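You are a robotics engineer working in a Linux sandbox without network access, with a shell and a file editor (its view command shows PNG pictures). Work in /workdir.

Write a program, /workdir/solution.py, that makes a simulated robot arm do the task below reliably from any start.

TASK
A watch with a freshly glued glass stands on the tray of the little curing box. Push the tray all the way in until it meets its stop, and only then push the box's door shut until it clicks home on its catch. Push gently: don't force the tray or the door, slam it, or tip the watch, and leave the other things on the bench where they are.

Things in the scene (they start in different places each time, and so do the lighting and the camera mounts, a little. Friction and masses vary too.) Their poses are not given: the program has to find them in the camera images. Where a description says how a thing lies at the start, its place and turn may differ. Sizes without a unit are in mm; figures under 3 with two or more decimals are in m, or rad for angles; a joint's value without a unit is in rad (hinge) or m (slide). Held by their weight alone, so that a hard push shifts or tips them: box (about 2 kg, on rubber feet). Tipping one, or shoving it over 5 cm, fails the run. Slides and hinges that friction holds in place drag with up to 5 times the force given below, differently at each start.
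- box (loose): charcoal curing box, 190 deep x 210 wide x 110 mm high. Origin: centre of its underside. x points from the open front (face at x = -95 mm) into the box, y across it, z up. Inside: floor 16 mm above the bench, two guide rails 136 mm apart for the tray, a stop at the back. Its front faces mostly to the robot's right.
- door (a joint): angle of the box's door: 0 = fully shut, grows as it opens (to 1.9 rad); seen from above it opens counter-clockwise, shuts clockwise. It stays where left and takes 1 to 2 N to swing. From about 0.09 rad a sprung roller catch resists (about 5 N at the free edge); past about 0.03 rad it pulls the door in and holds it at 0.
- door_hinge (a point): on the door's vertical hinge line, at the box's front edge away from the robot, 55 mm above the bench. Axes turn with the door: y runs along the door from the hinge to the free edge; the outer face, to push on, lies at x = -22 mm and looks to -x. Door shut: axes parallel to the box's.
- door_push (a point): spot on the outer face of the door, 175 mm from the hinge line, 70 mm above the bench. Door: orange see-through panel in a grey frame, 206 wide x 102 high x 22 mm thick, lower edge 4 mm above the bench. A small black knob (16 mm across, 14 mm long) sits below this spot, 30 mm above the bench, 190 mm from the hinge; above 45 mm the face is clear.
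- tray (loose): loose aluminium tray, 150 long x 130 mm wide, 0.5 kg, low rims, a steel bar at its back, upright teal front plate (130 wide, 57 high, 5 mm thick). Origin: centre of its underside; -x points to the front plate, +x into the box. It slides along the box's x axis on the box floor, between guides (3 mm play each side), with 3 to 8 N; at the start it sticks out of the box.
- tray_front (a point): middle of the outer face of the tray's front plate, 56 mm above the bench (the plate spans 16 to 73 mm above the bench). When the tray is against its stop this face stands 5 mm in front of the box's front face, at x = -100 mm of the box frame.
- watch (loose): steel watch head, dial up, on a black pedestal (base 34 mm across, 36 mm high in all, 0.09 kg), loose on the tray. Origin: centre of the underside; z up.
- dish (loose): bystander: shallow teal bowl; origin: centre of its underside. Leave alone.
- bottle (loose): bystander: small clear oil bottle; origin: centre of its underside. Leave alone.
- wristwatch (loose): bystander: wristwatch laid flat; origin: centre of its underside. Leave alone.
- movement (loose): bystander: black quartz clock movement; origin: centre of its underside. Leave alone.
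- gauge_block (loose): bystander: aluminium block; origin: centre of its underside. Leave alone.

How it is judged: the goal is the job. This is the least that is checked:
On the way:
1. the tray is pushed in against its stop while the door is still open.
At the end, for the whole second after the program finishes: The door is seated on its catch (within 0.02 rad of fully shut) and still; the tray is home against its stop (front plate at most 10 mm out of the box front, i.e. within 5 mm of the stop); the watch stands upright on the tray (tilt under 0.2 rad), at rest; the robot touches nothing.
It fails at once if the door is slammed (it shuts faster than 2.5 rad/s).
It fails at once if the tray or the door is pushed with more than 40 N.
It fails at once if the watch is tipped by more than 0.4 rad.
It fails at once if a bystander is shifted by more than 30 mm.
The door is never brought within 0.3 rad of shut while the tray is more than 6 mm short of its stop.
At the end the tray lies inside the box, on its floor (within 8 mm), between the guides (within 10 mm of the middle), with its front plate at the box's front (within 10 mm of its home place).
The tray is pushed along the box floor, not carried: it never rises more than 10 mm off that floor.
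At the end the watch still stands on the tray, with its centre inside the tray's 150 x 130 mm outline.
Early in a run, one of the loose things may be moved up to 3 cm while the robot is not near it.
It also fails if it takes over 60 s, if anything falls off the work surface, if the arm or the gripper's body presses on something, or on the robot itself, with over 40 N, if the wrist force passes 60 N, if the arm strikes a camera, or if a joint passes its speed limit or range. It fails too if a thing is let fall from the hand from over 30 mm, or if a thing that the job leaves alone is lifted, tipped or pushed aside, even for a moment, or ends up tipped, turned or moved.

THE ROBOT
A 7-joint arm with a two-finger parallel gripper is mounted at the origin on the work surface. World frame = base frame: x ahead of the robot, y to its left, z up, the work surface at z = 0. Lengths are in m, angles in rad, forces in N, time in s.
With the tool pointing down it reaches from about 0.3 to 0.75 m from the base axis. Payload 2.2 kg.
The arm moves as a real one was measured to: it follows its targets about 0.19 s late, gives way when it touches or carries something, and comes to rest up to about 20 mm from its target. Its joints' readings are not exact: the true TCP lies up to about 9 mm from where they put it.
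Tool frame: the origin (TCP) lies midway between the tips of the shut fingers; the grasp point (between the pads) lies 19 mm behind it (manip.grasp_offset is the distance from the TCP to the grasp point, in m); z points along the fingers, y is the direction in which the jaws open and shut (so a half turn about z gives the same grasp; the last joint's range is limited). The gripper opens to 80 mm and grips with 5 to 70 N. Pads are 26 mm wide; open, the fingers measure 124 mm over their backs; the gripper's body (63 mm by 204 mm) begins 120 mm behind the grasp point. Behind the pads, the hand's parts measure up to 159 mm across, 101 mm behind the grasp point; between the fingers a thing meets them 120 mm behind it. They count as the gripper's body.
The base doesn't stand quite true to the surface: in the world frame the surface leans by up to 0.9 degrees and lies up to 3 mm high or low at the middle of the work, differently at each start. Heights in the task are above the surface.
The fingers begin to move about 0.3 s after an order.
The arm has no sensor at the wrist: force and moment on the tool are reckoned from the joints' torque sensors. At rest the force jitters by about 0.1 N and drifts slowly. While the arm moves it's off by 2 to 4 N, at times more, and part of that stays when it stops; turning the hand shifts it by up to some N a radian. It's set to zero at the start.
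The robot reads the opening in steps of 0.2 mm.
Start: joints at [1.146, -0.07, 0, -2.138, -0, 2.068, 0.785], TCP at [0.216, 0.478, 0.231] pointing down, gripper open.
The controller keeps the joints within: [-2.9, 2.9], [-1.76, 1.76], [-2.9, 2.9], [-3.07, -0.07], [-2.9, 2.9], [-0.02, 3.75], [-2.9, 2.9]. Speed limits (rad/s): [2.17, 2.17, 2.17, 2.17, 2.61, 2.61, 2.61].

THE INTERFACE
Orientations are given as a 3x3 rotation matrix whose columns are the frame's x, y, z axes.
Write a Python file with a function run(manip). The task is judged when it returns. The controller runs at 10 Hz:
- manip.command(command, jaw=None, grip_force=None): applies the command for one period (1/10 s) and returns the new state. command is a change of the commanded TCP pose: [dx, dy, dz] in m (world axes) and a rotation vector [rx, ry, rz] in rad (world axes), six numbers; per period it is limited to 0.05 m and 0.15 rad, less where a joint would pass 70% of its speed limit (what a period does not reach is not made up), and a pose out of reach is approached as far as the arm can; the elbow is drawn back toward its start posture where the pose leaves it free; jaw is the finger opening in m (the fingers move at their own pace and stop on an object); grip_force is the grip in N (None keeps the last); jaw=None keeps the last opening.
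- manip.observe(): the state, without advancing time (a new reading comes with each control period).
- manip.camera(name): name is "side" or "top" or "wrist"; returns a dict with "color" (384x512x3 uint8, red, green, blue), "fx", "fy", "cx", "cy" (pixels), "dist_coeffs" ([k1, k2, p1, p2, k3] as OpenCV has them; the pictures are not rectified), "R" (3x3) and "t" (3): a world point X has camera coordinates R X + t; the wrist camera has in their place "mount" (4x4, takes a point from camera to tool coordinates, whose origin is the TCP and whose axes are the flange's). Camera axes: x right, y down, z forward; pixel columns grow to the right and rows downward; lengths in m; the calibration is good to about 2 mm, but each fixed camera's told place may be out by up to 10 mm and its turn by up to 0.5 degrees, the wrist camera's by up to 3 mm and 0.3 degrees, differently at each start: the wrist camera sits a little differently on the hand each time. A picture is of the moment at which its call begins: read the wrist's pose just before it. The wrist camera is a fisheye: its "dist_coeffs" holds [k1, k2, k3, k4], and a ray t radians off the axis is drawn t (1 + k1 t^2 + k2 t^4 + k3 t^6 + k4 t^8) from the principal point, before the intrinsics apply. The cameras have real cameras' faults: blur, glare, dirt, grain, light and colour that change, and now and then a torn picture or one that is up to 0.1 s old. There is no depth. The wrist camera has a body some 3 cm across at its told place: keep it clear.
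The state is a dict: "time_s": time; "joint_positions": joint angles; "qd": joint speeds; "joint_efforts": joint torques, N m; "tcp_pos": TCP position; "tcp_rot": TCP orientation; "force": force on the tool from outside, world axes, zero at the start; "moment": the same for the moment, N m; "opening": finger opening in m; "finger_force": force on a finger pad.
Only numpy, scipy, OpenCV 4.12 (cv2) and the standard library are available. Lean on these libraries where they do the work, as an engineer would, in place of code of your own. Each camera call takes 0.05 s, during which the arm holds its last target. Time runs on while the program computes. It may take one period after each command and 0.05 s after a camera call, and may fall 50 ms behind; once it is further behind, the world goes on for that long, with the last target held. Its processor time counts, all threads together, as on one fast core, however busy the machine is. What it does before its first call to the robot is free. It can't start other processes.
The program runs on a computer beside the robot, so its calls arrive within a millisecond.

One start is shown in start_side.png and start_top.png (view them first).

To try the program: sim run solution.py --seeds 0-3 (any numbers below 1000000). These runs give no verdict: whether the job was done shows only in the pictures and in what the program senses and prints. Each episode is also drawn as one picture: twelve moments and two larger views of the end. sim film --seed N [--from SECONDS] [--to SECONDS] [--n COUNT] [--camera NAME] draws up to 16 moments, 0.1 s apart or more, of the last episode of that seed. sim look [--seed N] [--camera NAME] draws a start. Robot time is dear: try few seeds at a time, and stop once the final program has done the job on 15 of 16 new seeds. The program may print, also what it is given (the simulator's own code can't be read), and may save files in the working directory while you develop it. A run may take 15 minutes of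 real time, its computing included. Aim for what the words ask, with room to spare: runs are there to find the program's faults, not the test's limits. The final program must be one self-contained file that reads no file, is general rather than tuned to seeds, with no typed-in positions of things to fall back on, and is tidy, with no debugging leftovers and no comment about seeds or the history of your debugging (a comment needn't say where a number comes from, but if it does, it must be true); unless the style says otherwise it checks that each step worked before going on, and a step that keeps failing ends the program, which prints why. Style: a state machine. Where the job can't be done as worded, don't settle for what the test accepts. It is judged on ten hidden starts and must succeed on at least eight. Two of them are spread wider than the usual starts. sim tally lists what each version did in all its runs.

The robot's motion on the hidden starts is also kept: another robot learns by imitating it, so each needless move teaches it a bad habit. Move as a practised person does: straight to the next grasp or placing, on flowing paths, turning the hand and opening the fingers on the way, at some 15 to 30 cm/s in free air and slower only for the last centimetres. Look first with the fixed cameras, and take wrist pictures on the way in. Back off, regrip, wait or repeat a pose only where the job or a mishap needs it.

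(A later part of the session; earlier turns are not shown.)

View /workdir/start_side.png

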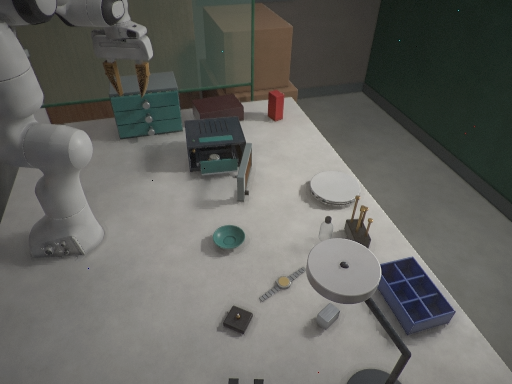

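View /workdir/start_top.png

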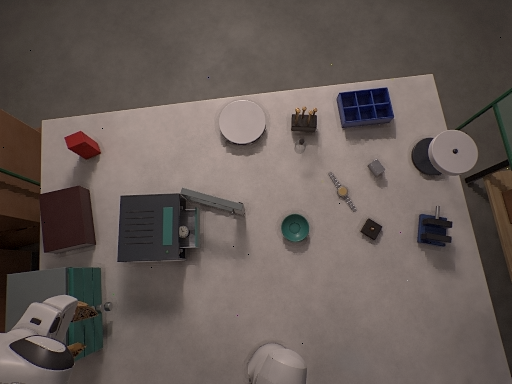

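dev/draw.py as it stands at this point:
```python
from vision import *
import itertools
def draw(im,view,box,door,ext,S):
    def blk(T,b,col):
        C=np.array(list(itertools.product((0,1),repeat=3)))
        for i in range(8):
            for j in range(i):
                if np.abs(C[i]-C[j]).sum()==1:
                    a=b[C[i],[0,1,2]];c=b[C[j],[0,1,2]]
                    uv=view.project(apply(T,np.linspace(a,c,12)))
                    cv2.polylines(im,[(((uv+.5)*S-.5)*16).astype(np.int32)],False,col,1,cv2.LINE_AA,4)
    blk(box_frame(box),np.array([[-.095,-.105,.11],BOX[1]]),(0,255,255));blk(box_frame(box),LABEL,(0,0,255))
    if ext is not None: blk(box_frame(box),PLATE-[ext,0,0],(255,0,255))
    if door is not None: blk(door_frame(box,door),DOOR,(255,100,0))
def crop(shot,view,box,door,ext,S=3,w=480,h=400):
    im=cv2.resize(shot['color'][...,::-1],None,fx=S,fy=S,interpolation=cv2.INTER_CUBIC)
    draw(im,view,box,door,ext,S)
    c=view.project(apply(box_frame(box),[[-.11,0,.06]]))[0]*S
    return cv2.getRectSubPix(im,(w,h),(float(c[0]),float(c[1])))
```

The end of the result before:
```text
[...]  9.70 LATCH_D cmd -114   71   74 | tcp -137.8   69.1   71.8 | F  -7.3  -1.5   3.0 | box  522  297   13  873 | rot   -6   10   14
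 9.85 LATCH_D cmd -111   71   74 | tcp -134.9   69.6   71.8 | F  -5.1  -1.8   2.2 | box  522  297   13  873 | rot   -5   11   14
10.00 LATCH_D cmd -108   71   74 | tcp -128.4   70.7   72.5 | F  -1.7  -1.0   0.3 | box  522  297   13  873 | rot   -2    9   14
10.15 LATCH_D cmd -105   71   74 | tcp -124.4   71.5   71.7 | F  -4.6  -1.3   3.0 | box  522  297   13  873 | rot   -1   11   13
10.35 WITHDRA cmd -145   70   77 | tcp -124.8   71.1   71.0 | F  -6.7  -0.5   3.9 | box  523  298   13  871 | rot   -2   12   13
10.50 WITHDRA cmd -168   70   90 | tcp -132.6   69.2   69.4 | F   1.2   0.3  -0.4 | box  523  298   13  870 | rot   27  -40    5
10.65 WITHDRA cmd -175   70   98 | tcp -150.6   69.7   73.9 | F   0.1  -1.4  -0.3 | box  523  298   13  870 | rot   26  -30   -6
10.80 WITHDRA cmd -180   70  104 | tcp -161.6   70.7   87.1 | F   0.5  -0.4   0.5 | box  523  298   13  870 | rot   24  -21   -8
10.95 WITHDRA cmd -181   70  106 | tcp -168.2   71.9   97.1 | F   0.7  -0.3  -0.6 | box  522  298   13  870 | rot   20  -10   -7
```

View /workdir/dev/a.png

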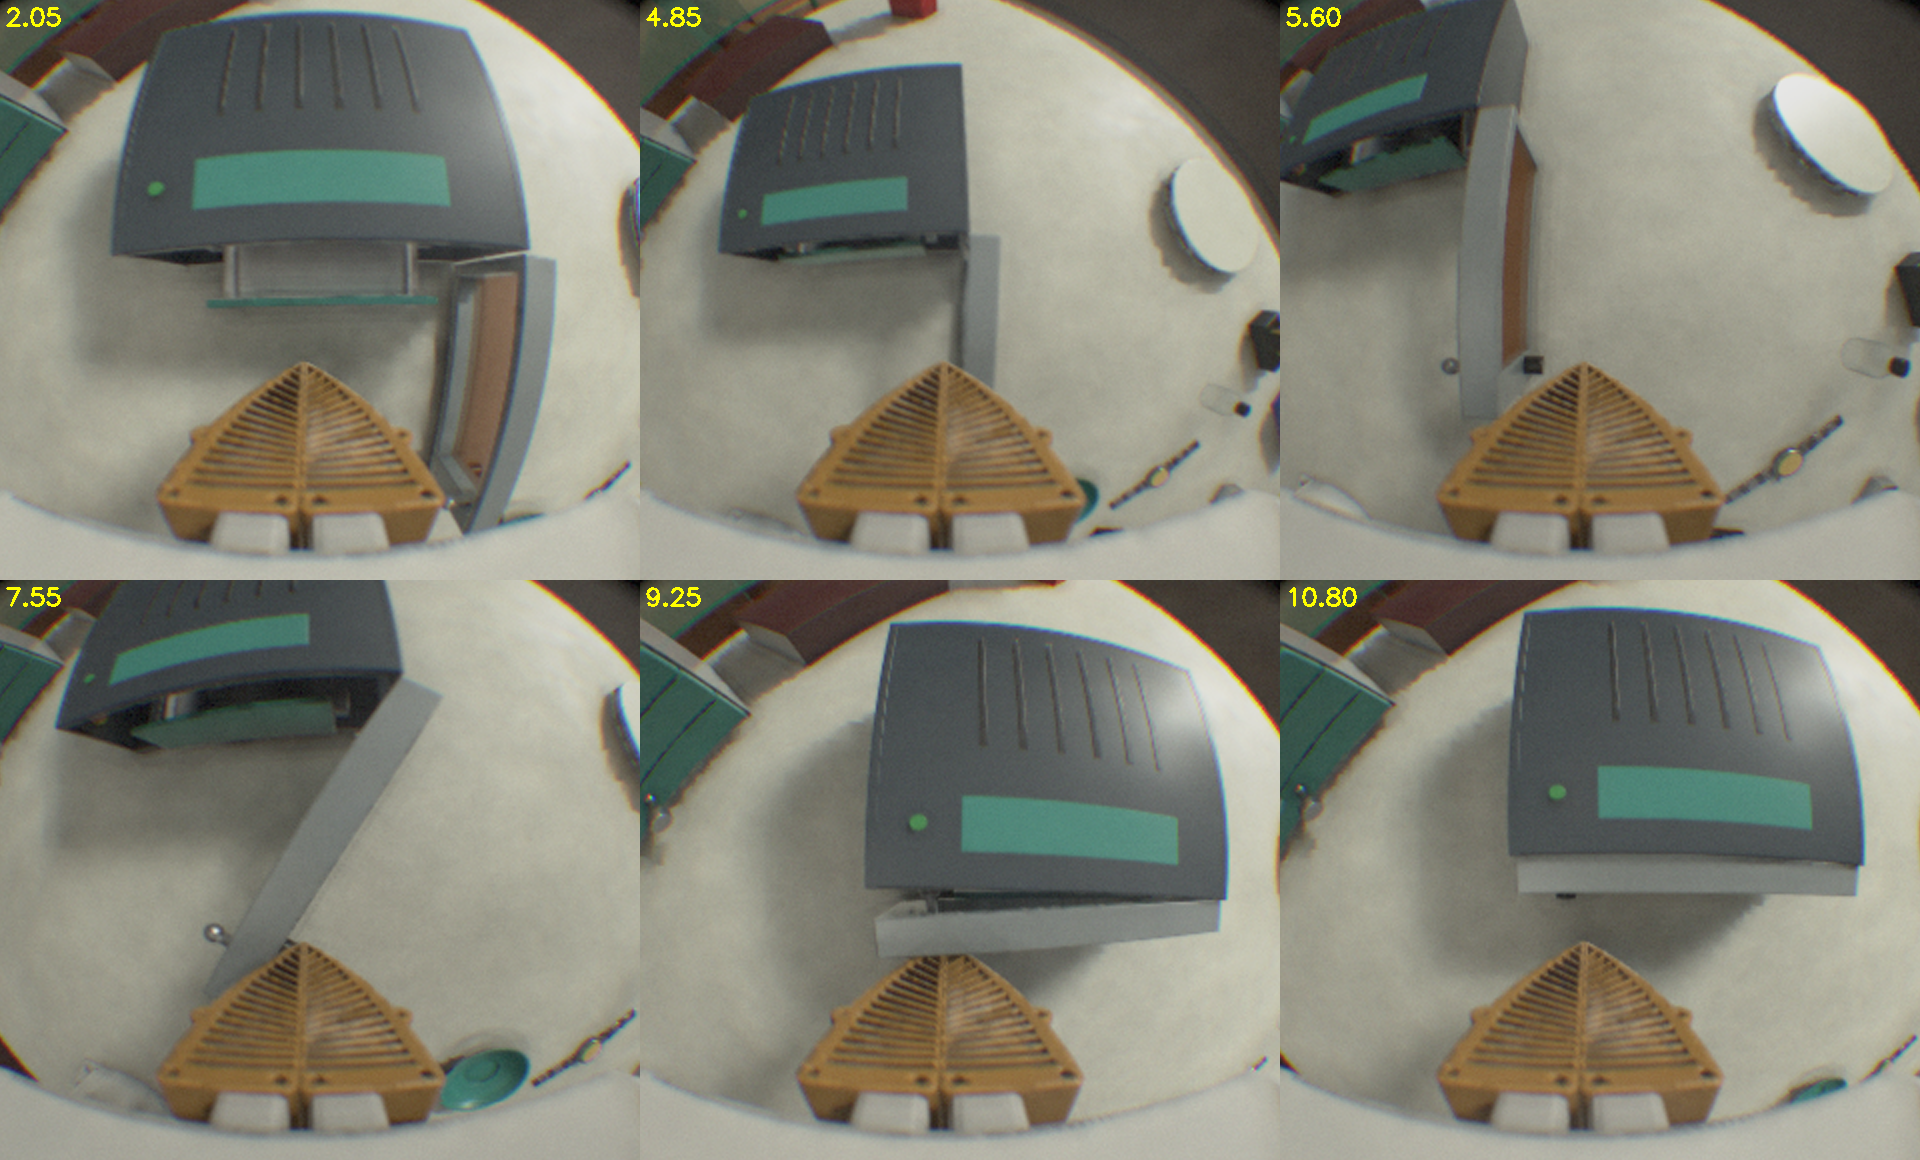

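```bash
cd /workdir; cat > dev/t5.py <<'E'
import pickle,sys
from draw import *
log,shots=pickle.load(open(f'data/r24956.pkl','rb'))
W=[x for x in shots if x[0]=='wrist' and 'box' in x[3]];t=[]
for tt in (2.05,4.85,7.55,8.3,9.4,10.8):
    _,st,c,n=min(W,key=lambda w:abs(w[1]['time_s']-tt));v=View(c,pose(st['tcp_pos'],st['tcp_rot']))
    b=fit_box(v,search_box(v,n['box'],.04,[n['box'][3]]))
    X,Y=np.meshgrid(np.arange(-.2,-.06,.00025),np.arange(-.14,.115,.00025))
    im=cv2.remap(c['color'][...,::-1],v.project(apply(box_frame(b),np.dstack([X,Y,X*0+.106]))).astype(np.float32),None,cv2.INTER_CUBIC)
    g=im.astype(float).mean(2)
    def e(p,x0):
        d=np.gradient(cv2.GaussianBlur(p[:,None],(1,9),2)[:,0]);a=abs(d);return [(round(x0+k*.25,1),round(d[k],1)) for k in range(1,len(d)-1) if a[k]>a[k-1] and a[k]>=a[k+1] and a[k]>.8]
    print(tt,'x@y=-90',np.array(e(g[190:210].mean(0),-200)).tolist(),'x@y=30',np.array(e(g[670:690].mean(0),-200)).tolist(),'y@x=-108',np.array(e(g[:,360:376].mean(1),-140)).tolist())
    for a in ([-.095,-.105],[-.098,-.104]): cv2.circle(im,(int((a[0]+.2)*4000),int((a[1]+.14)*4000)),2,(0,0,255),-1)
    t.append(cv2.resize(im,None,fx=.58,fy=.58))
cv2.imwrite('dev/a.png',np.hstack(t))
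E
python3 dev/t5.py
```

View /workdir/dev/a.png

```text
2.05 x@y=-90 [[-110.8, 1.8], [-108.5, -5.5], [-100.2, 8.5], [-98.0, -9.9], [-92.8, 2.7]] x@y=30 [[-199.2, 2.2], [-197.0, -2.5], [-194.2, 2.1], [-191.8, -3.1], [-189.2, 3.0], [-186.5, -3.3], [-184.0, 3.1], [-181.5, -4.1], [-178.8, 3.6], [-176.2, -3.3], [-173.8, 3.9], [-168.8, 1.2], [-166.5, 0.8], [-136.5, -0.9], [-131.8, -1.0], [-123.5, 1.8], [-118.8, 1.0], [-104.5, -0.9], [-96.2, 1.1], [-94.2, -1.2], [-92.2, 1.0], [-74.0, 3.1]] y@x=-108 [[-126.2, -2.8], [-103.0, -4.0], [-98.2, 1.0], [-61.2, 1.7], [-59.2, -1.3], [-42.8, 2.0], [-40.0, 4.7], [-37.8, -5.9], [-35.2, 2.3], [-32.2, -0.9], [38.2, -2.9], [40.5, 3.9], [44.8, -3.2], [54.2, 0.8], [64.8, 0.9]]
4.85 x@y=-90 [[-152.2, -1.1], [-114.8, -0.9], [-109.0, -2.6], [-97.0, 1.9]] x@y=30 [[-169.8, -0.8], [-108.0, -3.7], [-102.8, 2.2], [-74.0, 1.5]] y@x=-108 [[-126.0, -2.3], [-104.8, -3.6], [-97.8, -2.2], [-72.2, 2.7], [43.5, -1.9], [50.8, 1.0], [52.5, 1.2], [54.0, 1.1], [56.5, 0.9]]
7.55 x@y=-90 [[-172.5, -0.8], [-169.8, -0.9], [-122.0, -2.7], [-119.0, -1.6], [-100.2, 1.2], [-96.2, 0.9], [-92.8, 1.7]] x@y=30 [[-142.2, -0.8], [-139.2, -0.9], [-133.0, -2.7], [-124.0, 3.1], [-120.2, -1.0], [-117.8, -1.5], [-115.2, -2.1], [-100.0, 2.2], [-71.2, 1.7]] y@x=-108 [[-123.0, -1.8], [-121.0, -1.2], [-98.2, -5.1], [-93.2, -1.7], [-78.5, 1.4], [-77.0, -0.9], [-22.5, -1.1], [-14.2, 0.9], [-10.5, -0.9], [-8.2, 1.1], [-5.2, 1.1], [-3.0, 1.3], [-0.5, 1.7], [3.0, 1.6], [7.0, -1.0], [9.5, 3.3], [14.2, -5.7], [17.2, 1.0], [19.5, -1.6], [24.5, -1.8], [34.5, 1.1], [43.2, 0.9], [77.8, 2.2], [80.0, 1.7]]
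8.3 x@y=-90 [[-127.0, -3.1], [-102.2, -4.9], [-99.8, 1.4], [-98.0, -3.2], [-93.8, 2.5]] x@y=30 [[-185.5, -2.1], [-182.8, 4.4], [-156.2, -4.4], [-147.0, -2.8], [-142.5, 2.0], [-114.2, -0.9], [-110.8, 3.4], [-106.0, -5.4], [-102.2, 2.5], [-92.8, 1.4], [-73.8, 2.3]] y@x=-108 [[-108.8, -2.3], [-107.8, -2.3], [-79.2, -1.8], [-75.5, -1.7], [-54.0, -1.3], [-52.0, -1.3], [-39.8, 1.3], [-37.2, 1.2], [50.0, -0.9], [51.5, -1.0], [69.8, 1.3], [73.2, 0.8], [74.8, 0.8]]
9.4 x@y=-90 [[-117.8, -4.9], [-99.2, -1.5], [-97.0, 2.3], [-95.0, -8.0], [-92.2, 1.1]] x@y=30 [[-199.0, 1.7], [-194.8, -1.8], [-190.8, 2.1], [-186.5, -1.5], [-182.8, 2.0], [-179.5, -2.8], [-176.2, 3.3], [-172.5, -3.3], [-169.8, 3.1], [-166.0, -2.9], [-163.0, 3.2], [-160.2, -3.0], [-157.0, 2.3], [-148.0, -1.7], [-126.8, 4.0], [-104.2, -6.1], [-99.2, 1.3], [-97.8, -1.5], [-94.5, 3.3], [-74.5, 3.2]] y@x=-108 [[-102.2, -2.7], [71.5, -0.9], [74.8, -0.8], [77.8, 0.8], [80.8, -1.0], [87.2, 1.1]]
10.8 x@y=-90 [[-116.5, -6.7], [-114.5, 1.1], [-97.8, -2.9], [-95.0, -2.4], [-92.8, 1.6]] x@y=30 [[-199.2, 2.0], [-196.0, -3.0], [-192.2, 2.0], [-188.8, -2.6], [-185.2, 2.0], [-179.8, 0.9], [-177.8, 1.0], [-163.8, -1.1], [-160.5, -0.8], [-116.5, 3.7], [-99.8, -1.3], [-94.8, -3.2], [-92.8, 1.1], [-74.2, 2.7]] y@x=-108 [[-101.2, -2.8], [-99.5, -2.0], [101.0, -3.4]]
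```

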